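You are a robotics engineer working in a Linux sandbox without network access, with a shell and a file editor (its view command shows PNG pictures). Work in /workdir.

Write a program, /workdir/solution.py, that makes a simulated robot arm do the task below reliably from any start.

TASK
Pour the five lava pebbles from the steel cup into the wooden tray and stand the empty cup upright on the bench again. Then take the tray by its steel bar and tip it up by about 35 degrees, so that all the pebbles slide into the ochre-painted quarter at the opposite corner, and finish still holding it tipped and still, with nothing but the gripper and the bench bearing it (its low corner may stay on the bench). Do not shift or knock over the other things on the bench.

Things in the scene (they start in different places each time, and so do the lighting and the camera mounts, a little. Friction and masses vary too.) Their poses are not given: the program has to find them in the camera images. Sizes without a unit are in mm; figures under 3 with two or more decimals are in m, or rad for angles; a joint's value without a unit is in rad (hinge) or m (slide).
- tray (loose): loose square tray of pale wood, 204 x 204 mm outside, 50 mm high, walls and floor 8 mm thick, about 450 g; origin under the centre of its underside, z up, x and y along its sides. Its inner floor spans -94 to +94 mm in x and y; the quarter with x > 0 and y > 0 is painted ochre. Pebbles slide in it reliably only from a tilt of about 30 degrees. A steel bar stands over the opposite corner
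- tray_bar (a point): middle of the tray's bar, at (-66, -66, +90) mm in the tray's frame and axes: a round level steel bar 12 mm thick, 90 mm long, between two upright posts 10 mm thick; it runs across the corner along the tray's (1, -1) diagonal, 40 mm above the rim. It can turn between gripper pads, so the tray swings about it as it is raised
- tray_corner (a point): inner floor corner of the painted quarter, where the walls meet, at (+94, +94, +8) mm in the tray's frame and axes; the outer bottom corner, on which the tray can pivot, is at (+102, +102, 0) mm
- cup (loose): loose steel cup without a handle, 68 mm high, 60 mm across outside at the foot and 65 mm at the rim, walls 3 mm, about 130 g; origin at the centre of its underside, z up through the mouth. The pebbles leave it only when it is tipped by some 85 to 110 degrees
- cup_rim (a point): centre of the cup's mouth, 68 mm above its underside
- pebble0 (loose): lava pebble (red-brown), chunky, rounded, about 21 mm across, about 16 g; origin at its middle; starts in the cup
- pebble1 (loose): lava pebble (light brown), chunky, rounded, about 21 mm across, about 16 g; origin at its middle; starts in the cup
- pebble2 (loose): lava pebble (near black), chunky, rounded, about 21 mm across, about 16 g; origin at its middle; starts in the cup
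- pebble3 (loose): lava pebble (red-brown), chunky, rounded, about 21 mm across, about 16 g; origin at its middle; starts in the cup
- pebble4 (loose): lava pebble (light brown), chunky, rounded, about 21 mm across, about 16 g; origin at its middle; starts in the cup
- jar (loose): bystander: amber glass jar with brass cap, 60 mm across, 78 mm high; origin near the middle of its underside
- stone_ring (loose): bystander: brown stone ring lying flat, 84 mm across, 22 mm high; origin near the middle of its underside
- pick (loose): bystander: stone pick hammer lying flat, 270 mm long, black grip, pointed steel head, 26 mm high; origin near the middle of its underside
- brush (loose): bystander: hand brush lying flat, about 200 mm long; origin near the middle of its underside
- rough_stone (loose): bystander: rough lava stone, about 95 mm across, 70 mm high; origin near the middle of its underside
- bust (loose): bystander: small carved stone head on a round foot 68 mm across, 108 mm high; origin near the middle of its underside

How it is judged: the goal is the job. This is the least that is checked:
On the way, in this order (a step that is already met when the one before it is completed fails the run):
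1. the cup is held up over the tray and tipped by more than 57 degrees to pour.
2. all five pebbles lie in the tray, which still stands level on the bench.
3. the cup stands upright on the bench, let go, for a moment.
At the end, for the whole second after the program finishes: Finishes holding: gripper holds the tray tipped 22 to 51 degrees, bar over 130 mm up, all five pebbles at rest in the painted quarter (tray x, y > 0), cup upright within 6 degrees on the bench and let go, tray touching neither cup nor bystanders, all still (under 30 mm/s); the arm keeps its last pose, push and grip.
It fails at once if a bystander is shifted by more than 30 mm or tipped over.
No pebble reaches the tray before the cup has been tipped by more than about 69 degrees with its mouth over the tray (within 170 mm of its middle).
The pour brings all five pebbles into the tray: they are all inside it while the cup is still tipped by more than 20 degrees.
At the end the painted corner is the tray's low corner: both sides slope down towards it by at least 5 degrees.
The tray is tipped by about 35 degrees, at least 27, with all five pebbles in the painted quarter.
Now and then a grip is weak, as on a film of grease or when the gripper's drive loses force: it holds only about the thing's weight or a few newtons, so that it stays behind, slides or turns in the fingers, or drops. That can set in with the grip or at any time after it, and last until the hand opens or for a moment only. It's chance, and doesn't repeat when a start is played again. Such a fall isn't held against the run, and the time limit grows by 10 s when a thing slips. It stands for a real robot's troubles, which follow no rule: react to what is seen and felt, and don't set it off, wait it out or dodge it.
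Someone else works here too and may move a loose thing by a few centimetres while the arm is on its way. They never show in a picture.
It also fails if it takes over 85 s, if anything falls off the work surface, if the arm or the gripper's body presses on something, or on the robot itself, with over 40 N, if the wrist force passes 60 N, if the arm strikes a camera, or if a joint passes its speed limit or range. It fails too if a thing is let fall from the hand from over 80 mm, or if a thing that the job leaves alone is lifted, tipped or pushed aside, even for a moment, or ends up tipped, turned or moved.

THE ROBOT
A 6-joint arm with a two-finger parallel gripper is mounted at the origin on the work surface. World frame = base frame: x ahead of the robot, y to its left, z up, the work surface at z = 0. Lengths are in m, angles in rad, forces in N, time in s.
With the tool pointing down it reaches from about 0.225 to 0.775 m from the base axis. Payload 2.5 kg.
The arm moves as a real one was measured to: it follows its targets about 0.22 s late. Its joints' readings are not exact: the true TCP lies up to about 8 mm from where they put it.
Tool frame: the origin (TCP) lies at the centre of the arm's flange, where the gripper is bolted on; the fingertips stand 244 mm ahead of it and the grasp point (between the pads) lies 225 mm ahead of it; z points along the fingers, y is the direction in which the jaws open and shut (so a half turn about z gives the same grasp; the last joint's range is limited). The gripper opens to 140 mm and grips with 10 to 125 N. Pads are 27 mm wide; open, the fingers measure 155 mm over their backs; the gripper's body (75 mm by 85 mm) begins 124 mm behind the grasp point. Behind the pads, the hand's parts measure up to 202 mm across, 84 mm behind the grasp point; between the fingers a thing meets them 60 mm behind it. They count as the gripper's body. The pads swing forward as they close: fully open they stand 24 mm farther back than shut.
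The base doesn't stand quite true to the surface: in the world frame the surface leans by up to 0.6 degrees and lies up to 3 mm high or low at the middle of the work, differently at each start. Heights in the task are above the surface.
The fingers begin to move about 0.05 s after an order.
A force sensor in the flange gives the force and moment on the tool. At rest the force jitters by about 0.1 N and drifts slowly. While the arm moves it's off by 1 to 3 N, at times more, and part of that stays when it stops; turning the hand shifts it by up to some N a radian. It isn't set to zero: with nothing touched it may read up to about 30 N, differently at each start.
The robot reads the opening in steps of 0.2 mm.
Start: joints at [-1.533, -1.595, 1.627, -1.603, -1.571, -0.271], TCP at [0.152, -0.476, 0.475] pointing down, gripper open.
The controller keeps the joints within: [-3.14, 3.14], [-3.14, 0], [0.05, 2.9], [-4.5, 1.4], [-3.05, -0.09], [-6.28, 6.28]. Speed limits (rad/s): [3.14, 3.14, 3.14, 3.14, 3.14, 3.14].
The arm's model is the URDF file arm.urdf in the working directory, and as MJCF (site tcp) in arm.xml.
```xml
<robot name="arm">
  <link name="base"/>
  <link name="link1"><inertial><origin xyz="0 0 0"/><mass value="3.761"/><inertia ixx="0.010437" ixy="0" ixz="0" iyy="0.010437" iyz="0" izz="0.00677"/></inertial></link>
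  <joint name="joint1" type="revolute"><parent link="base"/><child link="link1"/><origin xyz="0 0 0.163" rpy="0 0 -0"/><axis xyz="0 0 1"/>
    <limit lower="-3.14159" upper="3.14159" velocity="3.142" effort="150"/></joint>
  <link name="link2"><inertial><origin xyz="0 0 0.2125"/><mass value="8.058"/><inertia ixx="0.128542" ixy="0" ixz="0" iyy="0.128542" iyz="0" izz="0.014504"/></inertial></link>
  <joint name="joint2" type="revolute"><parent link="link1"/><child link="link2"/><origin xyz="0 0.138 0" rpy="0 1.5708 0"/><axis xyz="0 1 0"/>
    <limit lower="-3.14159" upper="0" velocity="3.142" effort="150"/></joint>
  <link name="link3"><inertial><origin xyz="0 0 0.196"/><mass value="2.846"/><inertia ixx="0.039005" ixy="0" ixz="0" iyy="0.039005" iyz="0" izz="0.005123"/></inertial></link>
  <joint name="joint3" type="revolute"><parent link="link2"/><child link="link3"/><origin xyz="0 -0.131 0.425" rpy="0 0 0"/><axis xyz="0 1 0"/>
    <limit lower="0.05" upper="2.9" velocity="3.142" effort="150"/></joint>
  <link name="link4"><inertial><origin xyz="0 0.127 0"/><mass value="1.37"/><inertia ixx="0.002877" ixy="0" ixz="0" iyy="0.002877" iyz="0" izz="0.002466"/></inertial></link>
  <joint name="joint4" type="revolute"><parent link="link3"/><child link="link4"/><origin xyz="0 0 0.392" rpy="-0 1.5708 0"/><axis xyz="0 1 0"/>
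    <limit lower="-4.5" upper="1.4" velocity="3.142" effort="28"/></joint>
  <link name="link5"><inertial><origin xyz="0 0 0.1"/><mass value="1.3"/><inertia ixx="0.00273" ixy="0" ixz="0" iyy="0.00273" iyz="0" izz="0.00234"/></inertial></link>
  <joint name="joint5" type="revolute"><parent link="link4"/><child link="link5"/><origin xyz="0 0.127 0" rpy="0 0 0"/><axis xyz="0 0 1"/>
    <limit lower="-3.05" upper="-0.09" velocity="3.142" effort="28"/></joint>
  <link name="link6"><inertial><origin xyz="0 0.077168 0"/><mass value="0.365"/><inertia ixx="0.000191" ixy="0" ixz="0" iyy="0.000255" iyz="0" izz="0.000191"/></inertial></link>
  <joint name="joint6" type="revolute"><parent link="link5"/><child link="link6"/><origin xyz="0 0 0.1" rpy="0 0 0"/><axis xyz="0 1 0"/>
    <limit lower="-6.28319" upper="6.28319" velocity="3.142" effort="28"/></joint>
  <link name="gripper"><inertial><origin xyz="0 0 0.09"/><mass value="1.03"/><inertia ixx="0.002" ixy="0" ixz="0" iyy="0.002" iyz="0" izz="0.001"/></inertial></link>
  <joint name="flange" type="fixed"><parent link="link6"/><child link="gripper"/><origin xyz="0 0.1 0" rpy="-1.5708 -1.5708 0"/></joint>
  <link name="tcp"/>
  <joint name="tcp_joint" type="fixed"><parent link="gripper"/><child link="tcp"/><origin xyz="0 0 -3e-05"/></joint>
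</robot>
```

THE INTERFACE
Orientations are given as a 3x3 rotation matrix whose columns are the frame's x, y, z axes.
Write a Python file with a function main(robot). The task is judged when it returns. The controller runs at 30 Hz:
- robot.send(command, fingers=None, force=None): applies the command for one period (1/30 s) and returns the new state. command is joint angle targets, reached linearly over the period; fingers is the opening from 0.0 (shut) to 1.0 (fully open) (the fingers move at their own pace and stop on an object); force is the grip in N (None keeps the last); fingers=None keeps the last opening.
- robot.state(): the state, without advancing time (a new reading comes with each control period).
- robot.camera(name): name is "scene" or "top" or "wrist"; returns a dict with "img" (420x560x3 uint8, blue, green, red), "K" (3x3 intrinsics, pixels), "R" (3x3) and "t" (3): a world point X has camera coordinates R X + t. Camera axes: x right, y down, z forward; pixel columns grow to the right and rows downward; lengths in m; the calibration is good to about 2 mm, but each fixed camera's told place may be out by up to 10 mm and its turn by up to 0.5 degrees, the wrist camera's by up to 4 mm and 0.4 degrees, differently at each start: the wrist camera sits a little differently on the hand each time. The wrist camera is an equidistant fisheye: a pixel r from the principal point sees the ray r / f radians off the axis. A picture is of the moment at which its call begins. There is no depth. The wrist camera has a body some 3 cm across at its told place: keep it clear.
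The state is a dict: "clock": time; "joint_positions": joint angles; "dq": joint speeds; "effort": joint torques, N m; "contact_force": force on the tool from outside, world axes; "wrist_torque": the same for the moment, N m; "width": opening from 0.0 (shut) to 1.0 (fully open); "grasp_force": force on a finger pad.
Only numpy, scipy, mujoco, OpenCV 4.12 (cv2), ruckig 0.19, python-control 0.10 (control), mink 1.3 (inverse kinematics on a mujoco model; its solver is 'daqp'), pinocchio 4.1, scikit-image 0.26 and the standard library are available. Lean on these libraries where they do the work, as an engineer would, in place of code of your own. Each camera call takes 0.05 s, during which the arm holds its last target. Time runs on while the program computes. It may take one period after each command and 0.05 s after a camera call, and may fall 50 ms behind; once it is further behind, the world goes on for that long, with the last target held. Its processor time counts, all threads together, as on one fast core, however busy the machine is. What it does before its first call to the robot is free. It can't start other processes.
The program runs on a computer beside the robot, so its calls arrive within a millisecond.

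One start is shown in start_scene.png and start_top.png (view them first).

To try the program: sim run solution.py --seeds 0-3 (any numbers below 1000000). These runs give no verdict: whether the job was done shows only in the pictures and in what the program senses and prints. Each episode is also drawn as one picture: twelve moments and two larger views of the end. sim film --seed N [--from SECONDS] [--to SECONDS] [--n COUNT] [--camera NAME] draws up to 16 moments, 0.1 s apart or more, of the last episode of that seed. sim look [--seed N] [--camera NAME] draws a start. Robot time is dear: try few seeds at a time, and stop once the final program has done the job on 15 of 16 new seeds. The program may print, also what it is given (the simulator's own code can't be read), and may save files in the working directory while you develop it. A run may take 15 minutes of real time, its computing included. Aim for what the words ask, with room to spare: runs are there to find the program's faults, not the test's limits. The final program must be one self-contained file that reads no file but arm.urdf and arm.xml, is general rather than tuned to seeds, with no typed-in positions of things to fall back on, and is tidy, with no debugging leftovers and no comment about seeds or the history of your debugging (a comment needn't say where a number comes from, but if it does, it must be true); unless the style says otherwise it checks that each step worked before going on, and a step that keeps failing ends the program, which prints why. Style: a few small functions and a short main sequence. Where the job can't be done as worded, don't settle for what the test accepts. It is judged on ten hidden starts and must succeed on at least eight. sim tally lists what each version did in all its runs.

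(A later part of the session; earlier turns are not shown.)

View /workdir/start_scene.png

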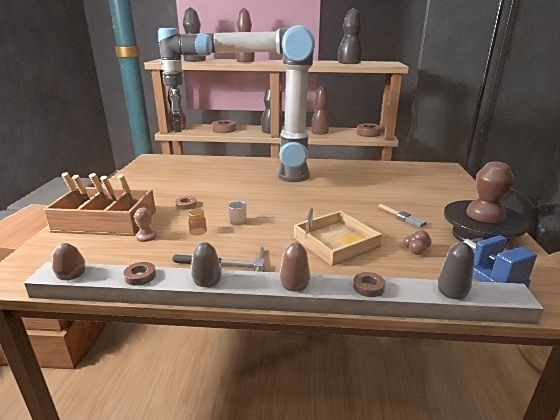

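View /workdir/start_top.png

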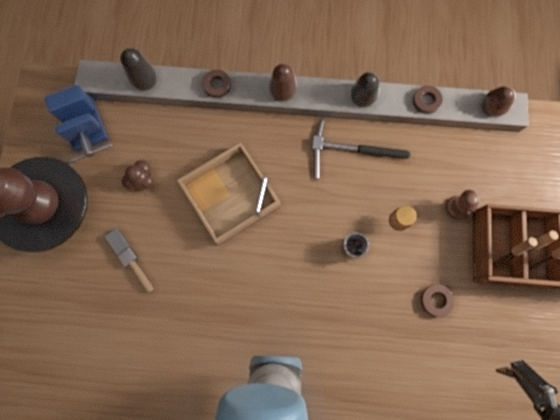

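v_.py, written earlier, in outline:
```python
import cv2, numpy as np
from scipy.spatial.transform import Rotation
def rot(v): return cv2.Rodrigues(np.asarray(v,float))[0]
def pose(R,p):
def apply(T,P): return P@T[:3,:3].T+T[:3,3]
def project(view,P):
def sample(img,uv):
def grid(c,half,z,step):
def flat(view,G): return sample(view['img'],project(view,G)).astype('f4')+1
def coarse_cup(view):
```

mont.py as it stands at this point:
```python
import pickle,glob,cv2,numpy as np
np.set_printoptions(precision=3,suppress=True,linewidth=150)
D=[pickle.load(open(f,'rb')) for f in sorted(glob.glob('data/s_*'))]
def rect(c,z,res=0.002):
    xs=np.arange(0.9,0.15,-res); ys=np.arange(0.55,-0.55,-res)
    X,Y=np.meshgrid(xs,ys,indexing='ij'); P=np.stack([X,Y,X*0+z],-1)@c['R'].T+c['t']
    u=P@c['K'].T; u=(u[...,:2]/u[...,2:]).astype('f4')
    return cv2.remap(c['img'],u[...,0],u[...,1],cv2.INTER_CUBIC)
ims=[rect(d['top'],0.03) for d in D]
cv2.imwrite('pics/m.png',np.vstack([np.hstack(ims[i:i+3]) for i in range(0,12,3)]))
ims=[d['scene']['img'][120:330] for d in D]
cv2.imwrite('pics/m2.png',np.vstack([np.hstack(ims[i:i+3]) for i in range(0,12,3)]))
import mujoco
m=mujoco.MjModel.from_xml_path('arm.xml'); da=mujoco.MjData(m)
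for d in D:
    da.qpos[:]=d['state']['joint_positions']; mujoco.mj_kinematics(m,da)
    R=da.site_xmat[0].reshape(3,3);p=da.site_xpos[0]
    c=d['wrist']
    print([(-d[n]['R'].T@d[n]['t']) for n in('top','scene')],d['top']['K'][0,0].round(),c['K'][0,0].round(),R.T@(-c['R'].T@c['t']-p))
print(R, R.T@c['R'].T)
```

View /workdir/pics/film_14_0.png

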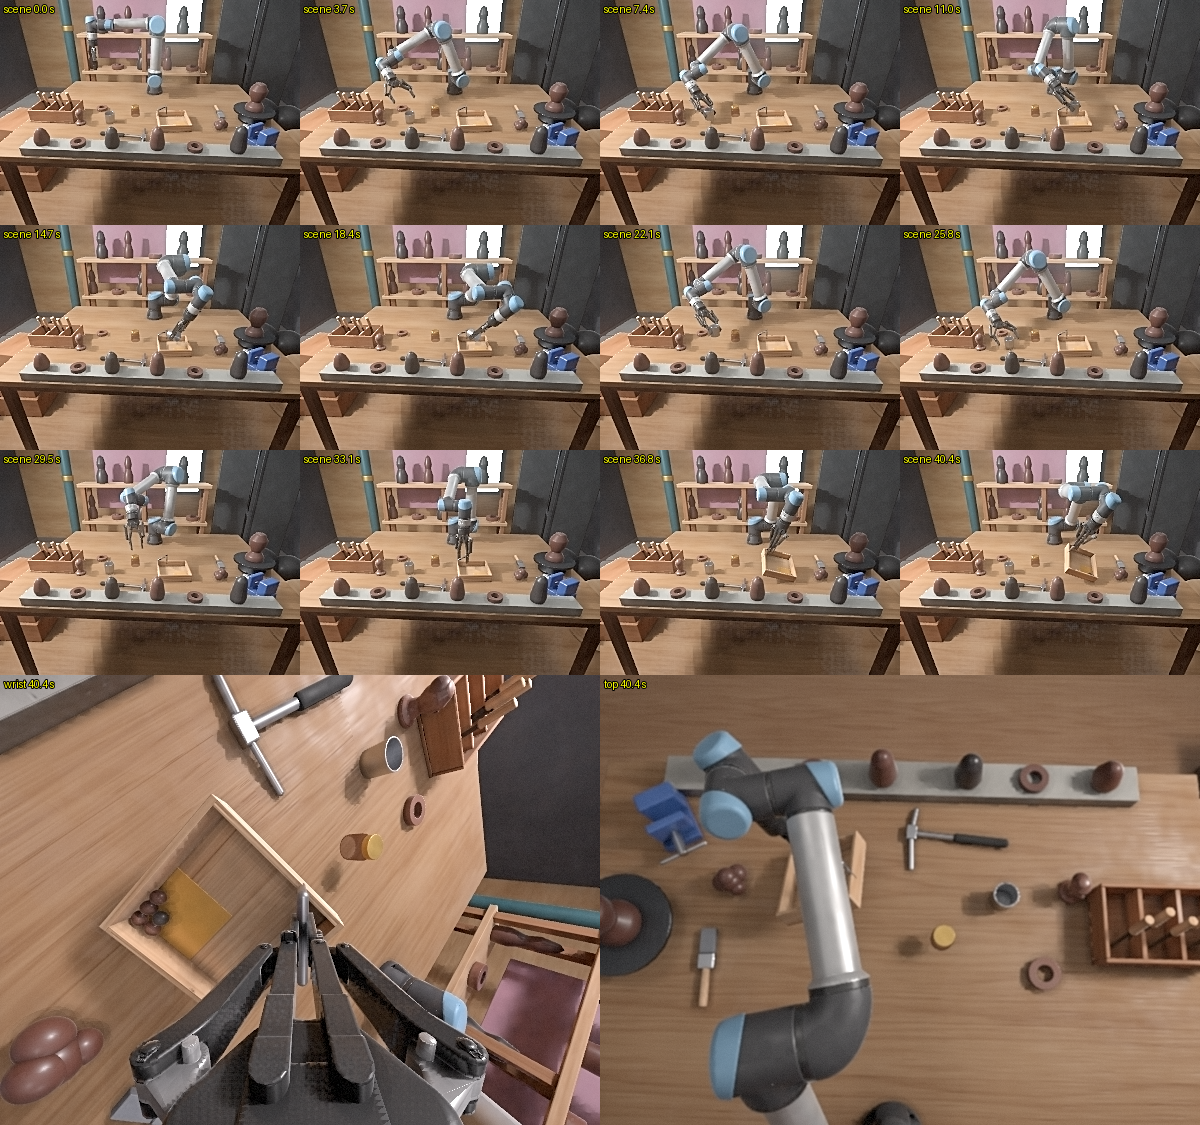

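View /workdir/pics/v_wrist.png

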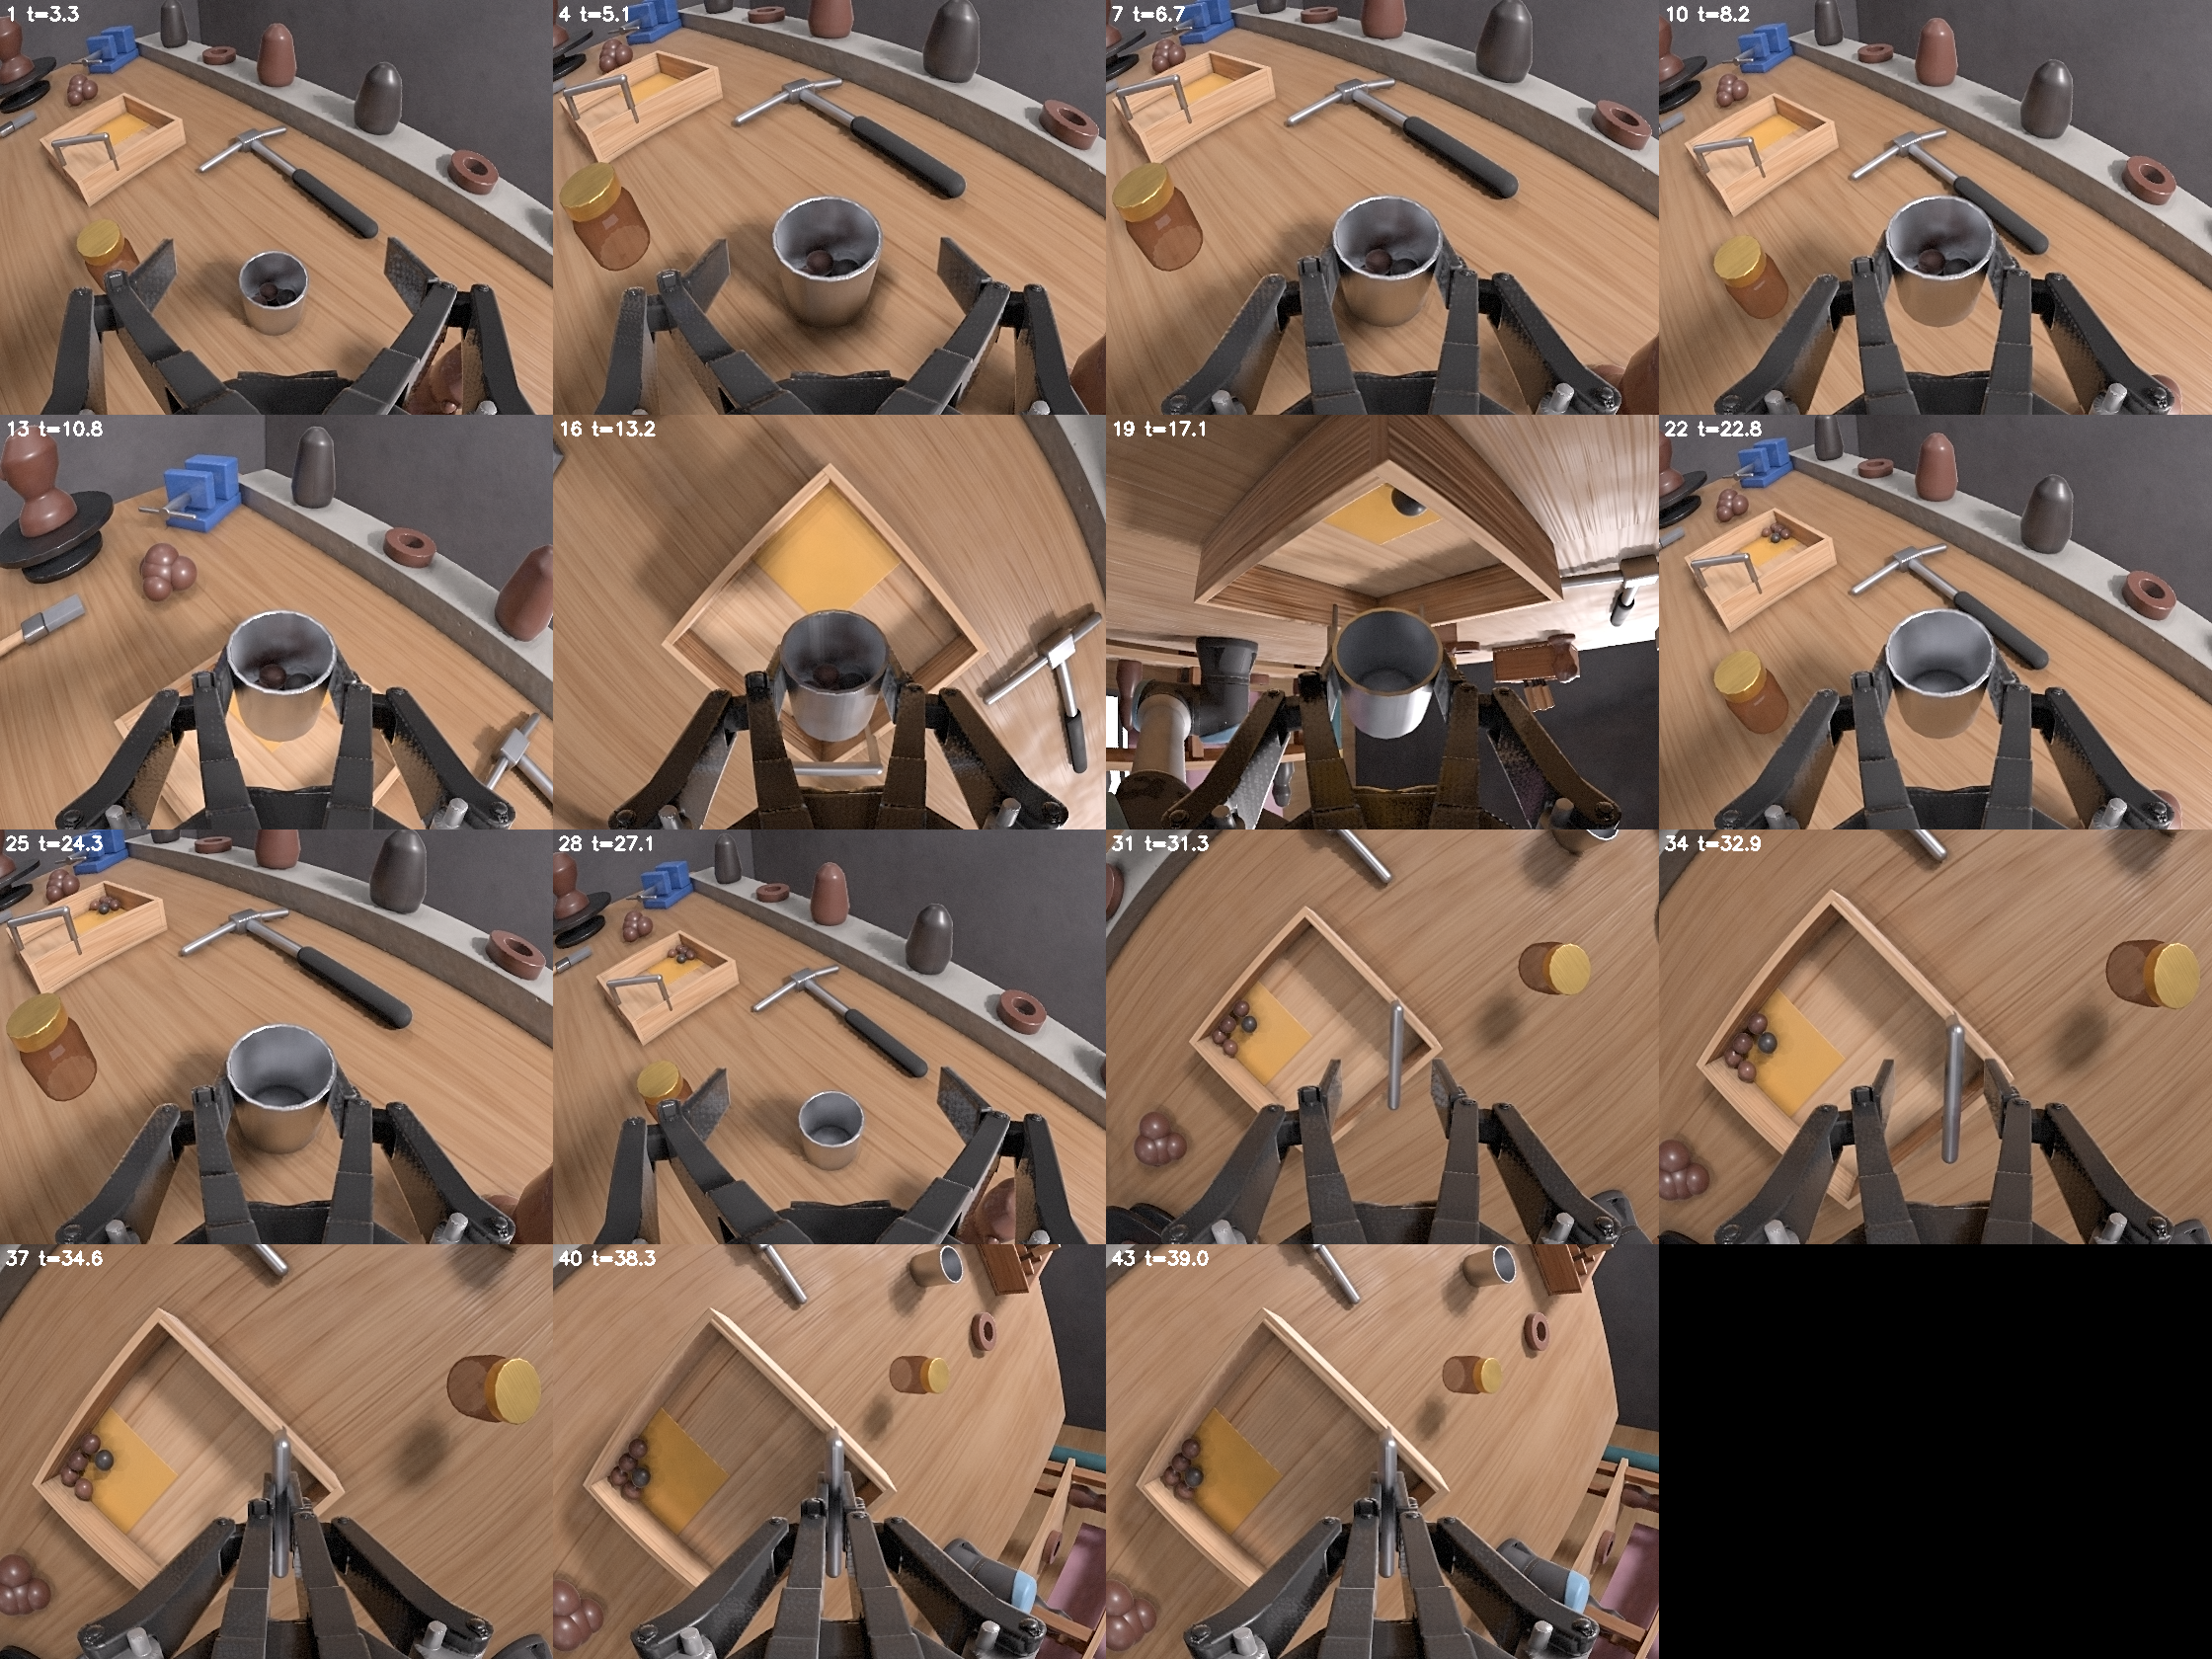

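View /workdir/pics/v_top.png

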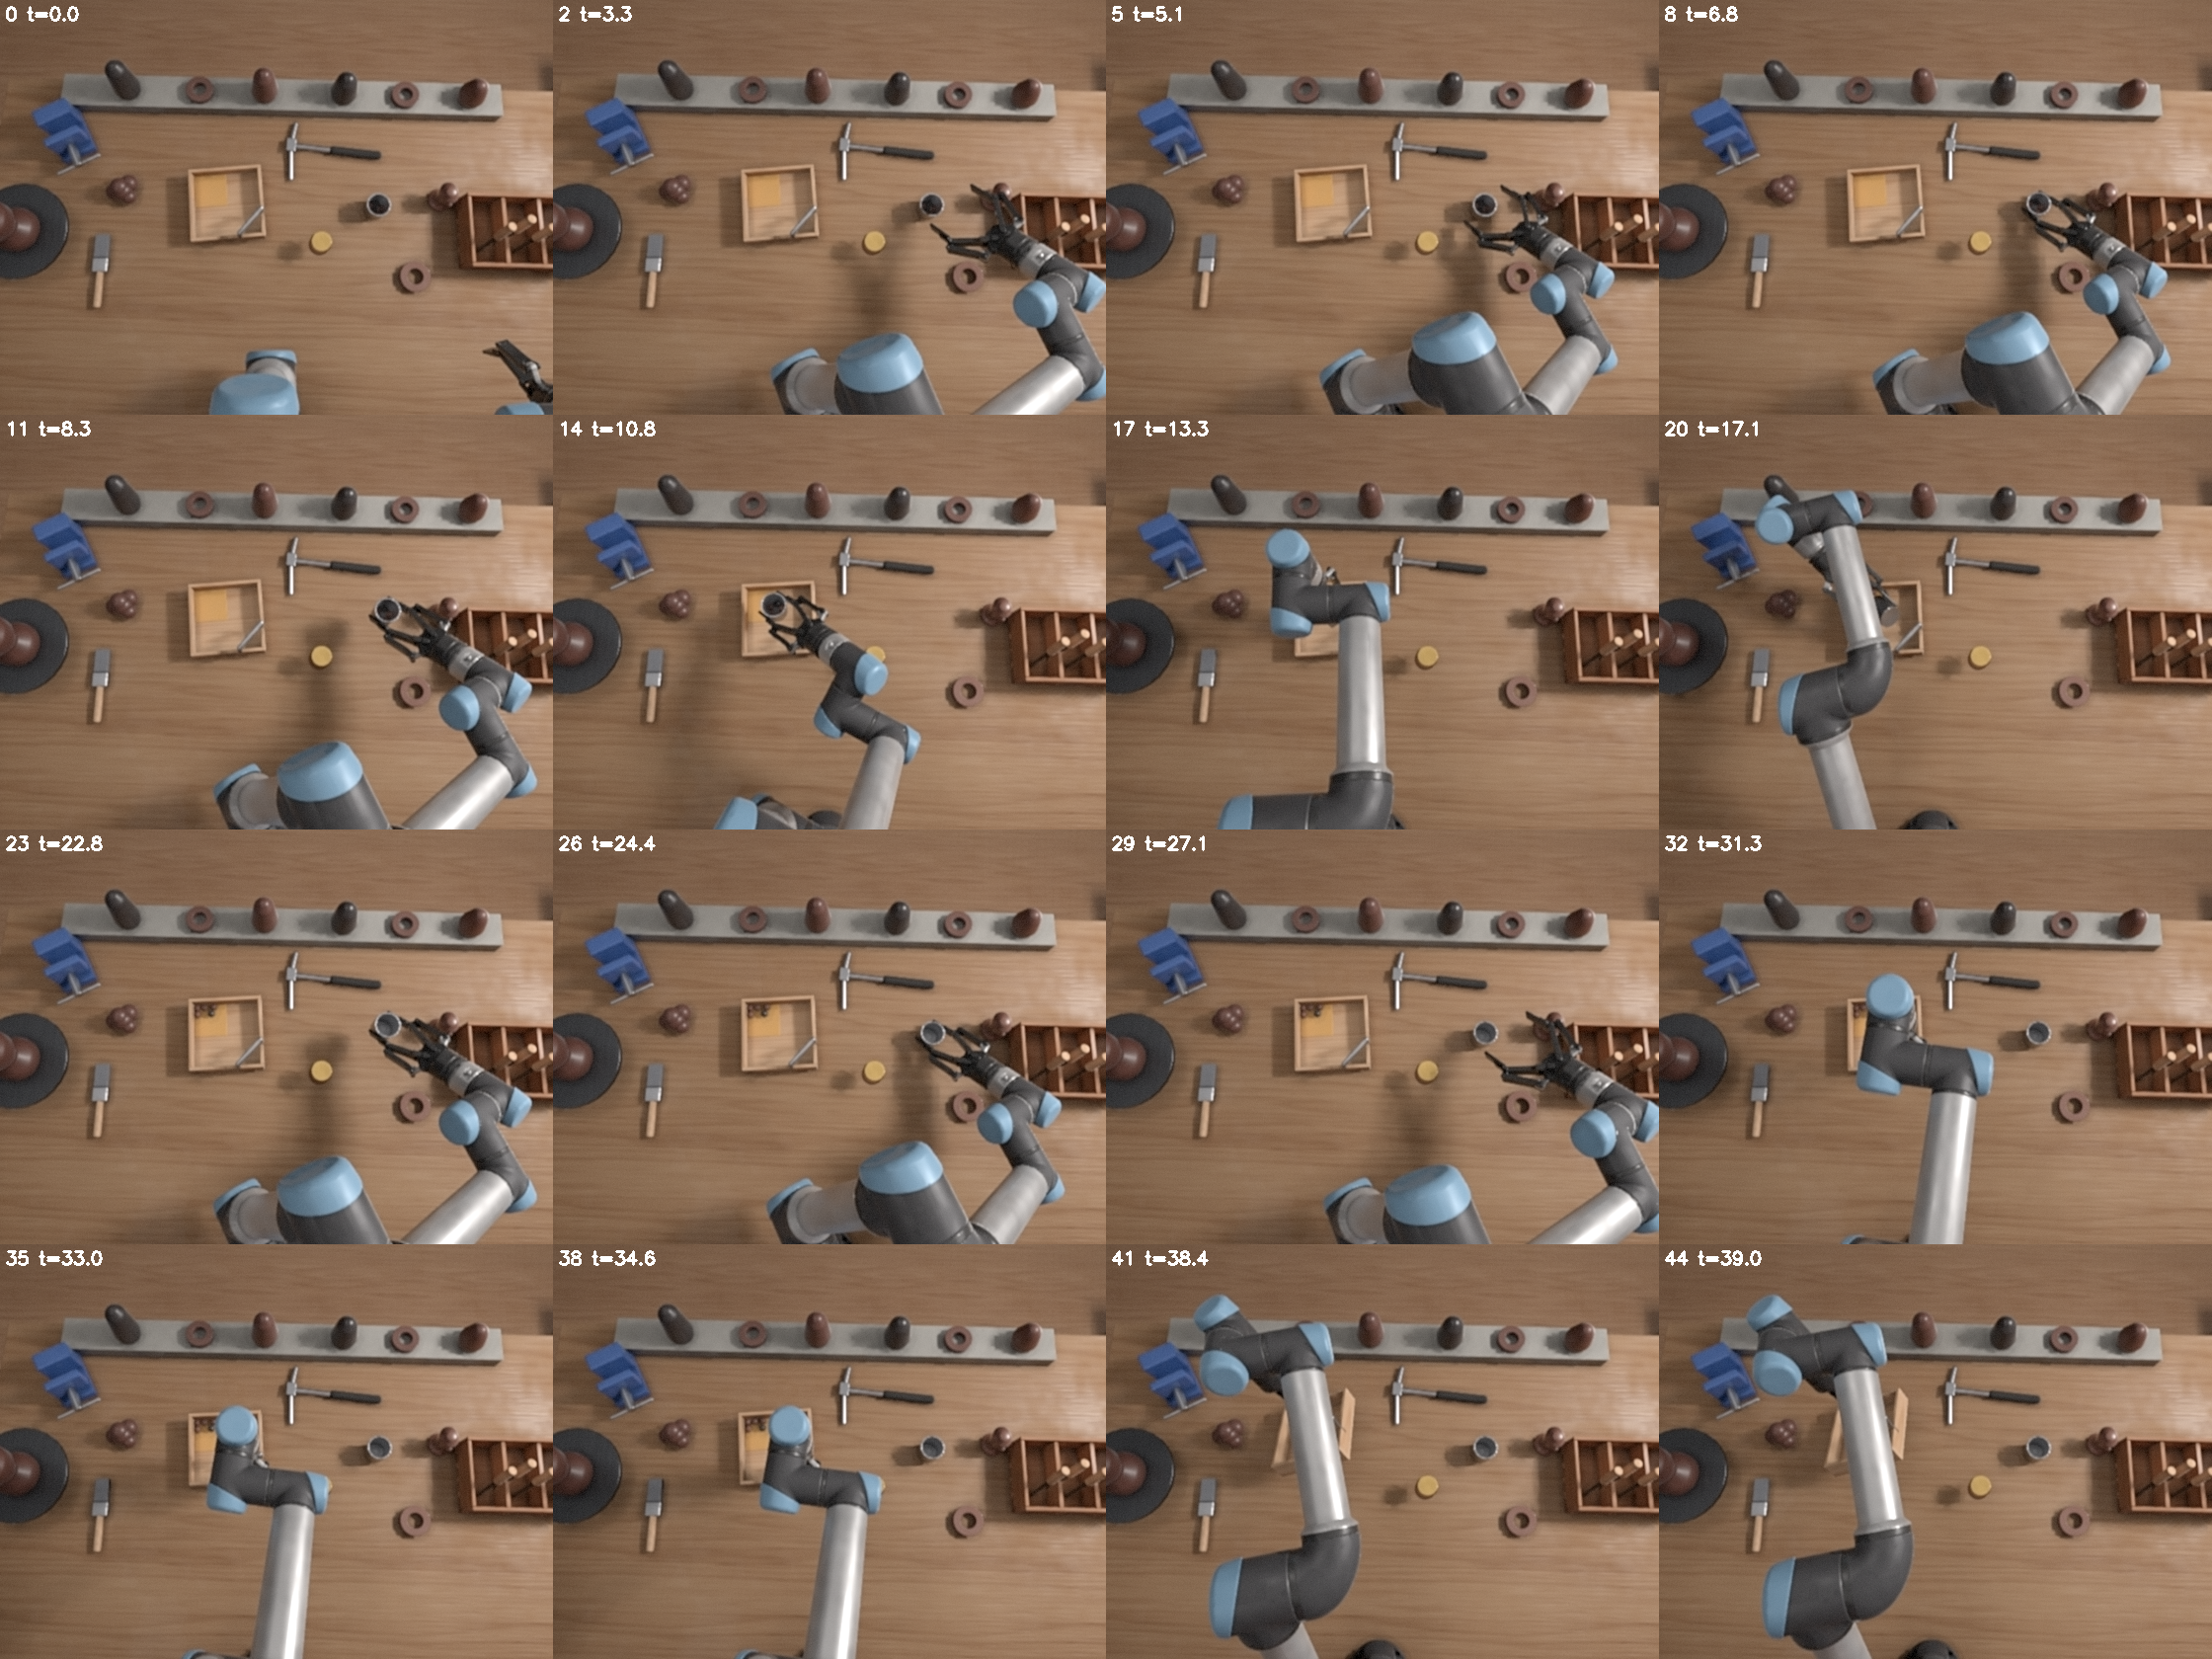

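```bash
cd /workdir; cat > fit.py <<'E'
from v_ import *
from scipy.optimize import differential_evolution
def edge_field(img):
    a=cv2.GaussianBlur(np.log(img.astype('f4')+20),(0,0),.8)
    gx,gy=cv2.Sobel(a,-1,1,0,scale=1/8),cv2.Sobel(a,-1,0,1,scale=1/8)
    z=cv2.merge([cv2.transform(gx*gx-gy*gy,np.ones((1,3))),cv2.transform(2*gx*gy,np.ones((1,3)))])
    m=np.sqrt(np.hypot(z[...,0],z[...,1]))+1e-6
    local=cv2.GaussianBlur(m,(0,0),3)
    return z/(m*(local+.03))[...,None]
def cup_outline(eye):
    e=np.arctan2(eye[1],eye[0]); seg=[]
    ring=lambda r,z,a: np.c_[r*np.cos(a),r*np.sin(a),np.full_like(a,z)]
    full=np.linspace(0,2*np.pi,33)
    half=np.arccos(min(1,.031/np.hypot(eye[0],eye[1])))
    lines=[ring(.0325,.034,full),ring(.0295,.034,full),ring(.03,-.034,e+np.linspace(-half,half,13))]
    for s in(-1,1): lines.append(np.linspace(ring(.03,-.034,np.array([e+s*half]))[0],ring(.0325,.034,np.array([e+s*half]))[0],7))
    return lines
def tray_outline(eye):
    lines=[]
    for h in(.102,.094):
        c=np.array([[h,h,.05],[-h,h,.05],[-h,-h,.05],[h,-h,.05],[h,h,.05]])
        lines+=[np.linspace(a,b,11) for a,b in zip(c,c[1:])]
    lines+=[np.linspace([0,0,.008],e,7) for e in([.09,0,.008],[0,.09,.008])]
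    bar=np.array([-.066,-.066,.09]); along=np.array([1,-1,0])/2**.5; side=np.cross(along,eye-bar); side*=.006/np.linalg.norm(side)
    lines+=[np.linspace(bar+s*side-.04*along,bar+s*side+.04*along,9) for s in(-1,1)]
    return lines
def fit(view,outline,T,span,blurs=(2.,.6)):
    field=edge_field(view['img']); span=np.array(span,float); free=span>0
    for blur in blurs:
        f=cv2.GaussianBlur(field,(0,0),blur)
        lines=outline(apply(np.linalg.inv(T),-view['R'].T@view['t']))
        mid=np.vstack([(l[1:]+l[:-1])/2 for l in lines]) ; 
        A=np.vstack([l[:-1] for l in lines]); D=np.vstack([np.gradient(l,axis=0,edge_order=2)[:-1] for l in lines])
        P=np.vstack([A,A+.1*D]).astype('f4'); n=len(A)
        local=dict(view,R=(view['R']@T[:3,:3]).astype('f4'),t=(view['R']@T[:3,3]+view['t']).astype('f4'))
        def cost(x):
            X=np.zeros((x.shape[1],6)); X[:,free]=x.T
            uv=project(local,P@Rotation.from_rotvec(X[:,3:]).as_matrix().transpose(0,2,1).astype('f4')+X[:,None,:3].astype('f4'))
            d=uv[:,n:]-uv[:,:n]; s=sample(f,uv[:,:n]); dx,dy=d[...,0],d[...,1]
            return ((s[...,0]*(dx*dx-dy*dy)+s[...,1]*2*dx*dy)/(dx*dx+dy*dy+1e-9)).mean(1)
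        r=differential_evolution(cost,np.c_[-span,span][free],vectorized=True,updating='deferred',popsize=14,maxiter=22,tol=.004,polish=False,seed=0,x0=np.zeros(free.sum()),mutation=(.4,.8),recombination=.9)
        x=np.zeros(6); x[free]=r.x; T=T@pose(rot(x[3:]),x[:3]); span=np.minimum(span,[.006]*3+[.08]*3)
    return T,-r.fun
def draw(view,outline,T):
    im=cv2.resize(view['img'],None,fx=2,fy=2,interpolation=cv2.INTER_CUBIC)
    for l in outline(apply(np.linalg.inv(T),-view['R'].T@view['t'])):
        for u in project(view,apply(T,l)): cv2.circle(im,tuple(np.round((u*2+.5)*8).astype(int)),10,(0,255,0),-1,cv2.LINE_AA,3)
    return im
if __name__=='__main__':
    import pickle,glob,time,mujoco
    np.set_printoptions(precision=4,suppress=True,linewidth=150)
    m=mujoco.MjModel.from_xml_path('arm.xml'); da=mujoco.MjData(m)
    def fk(q): da.qpos[:]=q; mujoco.mj_kinematics(m,da); return pose(da.site_xmat[0].reshape(3,3),da.site_xpos[0])
    out=[]
    for f in sorted(glob.glob('data/r_*')):
        log,V=pickle.load(open(f,'rb')); c=coarse_cup(V[0])[0]-UP*.034; Tt=coarse_tray(V[0])[0]; print(c,Tt[:3,3])
        C=pose(rot(UP*np.pi/4),c)
        for i in(1,4,7,28):
            t=time.time(); T,s=fit(V[i],cup_outline,C,[.02,.02,.015,0,0,0]); print(i,T[:3,3],round(s,2),round(time.time()-t,2))
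            if i==7: G=np.linalg.inv(fk(V[i]['state']['joint_positions']))@T
        for i in(7,10,13,16,19,22,25):
            H=fk(V[i]['state']['joint_positions']); t=time.time(); T,s=fit(V[i],cup_outline,H@G,[.012,.003,.02,0,.4,0]); E=np.linalg.inv(H@G)@T
            print(i,E[:3,3],np.degrees(Rotation.from_matrix(E[:3,:3]).as_rotvec()),(np.linalg.inv(H)@T)[:3,3],round(s,2),round(time.time()-t,2))
            if i in(10,16,19): out.append(draw(V[i],cup_outline,T)[300:720,350:770])
        for i in(0,1,10,13,14,16,29,31,34,37):
            t=time.time(); T,s=fit(V[i],tray_outline,Tt,[.03,.03,.015*(V[i]['name']=='wrist'),0,0,.15]); print(i,T[:3,3],round(np.degrees(np.arctan2(T[1,0],T[0,0])),1),round(s,2),round(time.time()-t,2))
        out.append(cv2.resize(draw(V[37],tray_outline,T)[:,:840],(420,420)))
    cv2.imwrite('pics/f.png',np.vstack([np.hstack(out[:4]),np.hstack(out[4:])]))
E
OMP_NUM_THREADS=1 python3 fit.py
cat > obs.py <<'E'
from v_ import *
import pickle,glob
def clutter(view,G,grow):
    lab=cv2.cvtColor(cv2.GaussianBlur(view['img'],(0,0),1),cv2.COLOR_BGR2LAB)
    d=(lab.astype('f4')-cv2.medianBlur(lab,71))*[.3,1.,1.]
    m=(np.linalg.norm(d,axis=2)>9).astype('u1')
    m=cv2.dilate(cv2.morphologyEx(m,cv2.MORPH_OPEN,np.ones((4,4))),np.ones((grow,grow)))
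    return sample(m,project(view,G))>0
ims=[]
for f in sorted(glob.glob('data/s_*')):
    d=pickle.load(open(f,'rb')); G=grid((.52,-.2),(.3,.4),.075,.002)
    a,b=clutter(d['top'],G,1),clutter(d['scene'],G,9)
    im=flat(d['top'],G).clip(0,255).astype('u1'); im[a,0]=200; im[a&b]=(0,0,255)
    ims.append(im[::-1,::-1])
cv2.imwrite('pics/m.png',np.vstack([np.hstack(ims[i:i+4]) for i in range(0,12,4)]))
E
python3 obs.py
```

View /workdir/pics/f.png

View /workdir/pics/m.png

```text
[ 0.576 -0.324  0.034] [0.562 0.224 0.   ]
1 [ 0.5762 -0.3355  0.0266] 0.97 0.08
4 [ 0.5777 -0.3359  0.0265] 0.98 0.06
7 [ 0.5705 -0.325   0.0266] 0.96 0.06
28 [ 0.5704 -0.3243  0.026 ] 0.98 0.06
7 [-0.0021 -0.      0.0013] [-0.      1.5044 -0.    ] [-0.0124 -0.0034  0.2198] 0.99 0.08
10 [-0.0008  0.0002  0.0007] [-0.      0.4537 -0.    ] [-0.0122 -0.0035  0.2212] 1.16 0.07
13 [-0.0013  0.0002  0.0001] [ 0.      2.6421 -0.    ] [-0.013  -0.0036  0.2211] 1.05 0.08
16 [-0.0009  0.0001  0.0008] [ 0.    1.77 -0.  ] [-0.0122 -0.0035  0.2211] 0.95 0.08
19 [0.0009 0.     0.0015] [-0.     -3.1801  0.    ] [-0.0107 -0.0034  0.2222] 1.18 0.08
22 [0.0013 0.0001 0.0006] [ 0.     -3.2923  0.    ] [-0.0112 -0.0034  0.223 ] 1.24 0.08
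25 [0.0006 0.0001 0.0009] [-0.    -1.892  0.   ] [-0.0113 -0.0035  0.2223] 1.04 0.07
0 [0.5626 0.224  0.    ] 81.9 0.76 0.05
1 [0.5586 0.1991 0.0046] 82.0 0.81 0.09
10 [0.5591 0.2046 0.0014] 80.4 0.77 0.09
13 [ 0.5409  0.2363 -0.012 ] 86.0 0.32 0.1
14 [0.5781 0.2479 0.    ] 92.8 0.5 0.06
16 [ 0.577   0.2228 -0.0043] 88.5 0.74 0.09
29 [0.5722 0.2448 0.    ] 89.8 0.72 0.05
31 [ 0.5732  0.2303 -0.0022] 88.5 1.04 0.07
34 [ 0.5737  0.2307 -0.002 ] 88.4 0.99 0.09
37 [ 0.5785  0.2403 -0.0017] 82.2 0.91 0.09
[ 0.584 -0.276  0.034] [0.589 0.146 0.   ]
1 [ 0.5775 -0.2752  0.0267] 1.1 0.05
4 [ 0.5787 -0.2765  0.0278] 1.04 0.06
7 [ 0.5823 -0.2787  0.0278] 1.06 0.05
28 [ 0.5815 -0.2778  0.027 ] 1.11 0.05
7 [-0.  0. -0.] [ 0.     -0.0209  0.    ] [-0.0106  0.0005  0.2228] 1.06 0.07
10 [ 0.0001  0.     -0.0001] [ 0.     -0.2496  0.    ] [-0.0107  0.0006  0.223 ] 1.16 0.07
13 [ 0.0003  0.     -0.0003] [-0.     -0.3157 -0.    ] [-0.0107  0.0005  0.2233] 1.17 0.07
16 [0.     0.0001 0.0004] [-0.     -0.4796  0.    ] [-0.0102  0.0005  0.2227] 1.05 0.07
19 [0.0012 0.     0.001 ] [-0.     -2.8951  0.    ] [-0.0091  0.0005  0.2234] 1.18 0.07
22 [0.0013 0.0001 0.0001] [ 0.     -3.0006  0.    ] [-0.0099  0.0005  0.2239] 1.24 0.07
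25 [0.0008 0.0001 0.0002] [ 0.     -1.7776 -0.    ] [-0.01    0.0005  0.2235] 1.11 0.07
0 [0.5877 0.1462 0.    ] 7.0 0.89 0.04
1 [0.5724 0.1488 0.0008] 6.1 0.83 0.07
10 [0.5729 0.1476 0.0004] 6.2 0.79 0.07
13 [ 0.6162  0.1461 -0.0025] 5.8 0.27 0.1
14 [0.5847 0.153  0.    ] 4.8 0.53 0.05
16 [0.5768 0.1403 0.0032] 4.8 0.92 0.08
29 [0.5852 0.1474 0.    ] 5.9 0.89 0.04
31 [0.5748 0.1453 0.0012] 4.8 0.9 0.08
34 [0.575  0.1458 0.0015] 4.6 0.9 0.08
37 [0.5794 0.1534 0.0012] 6.0 0.85 0.08
```

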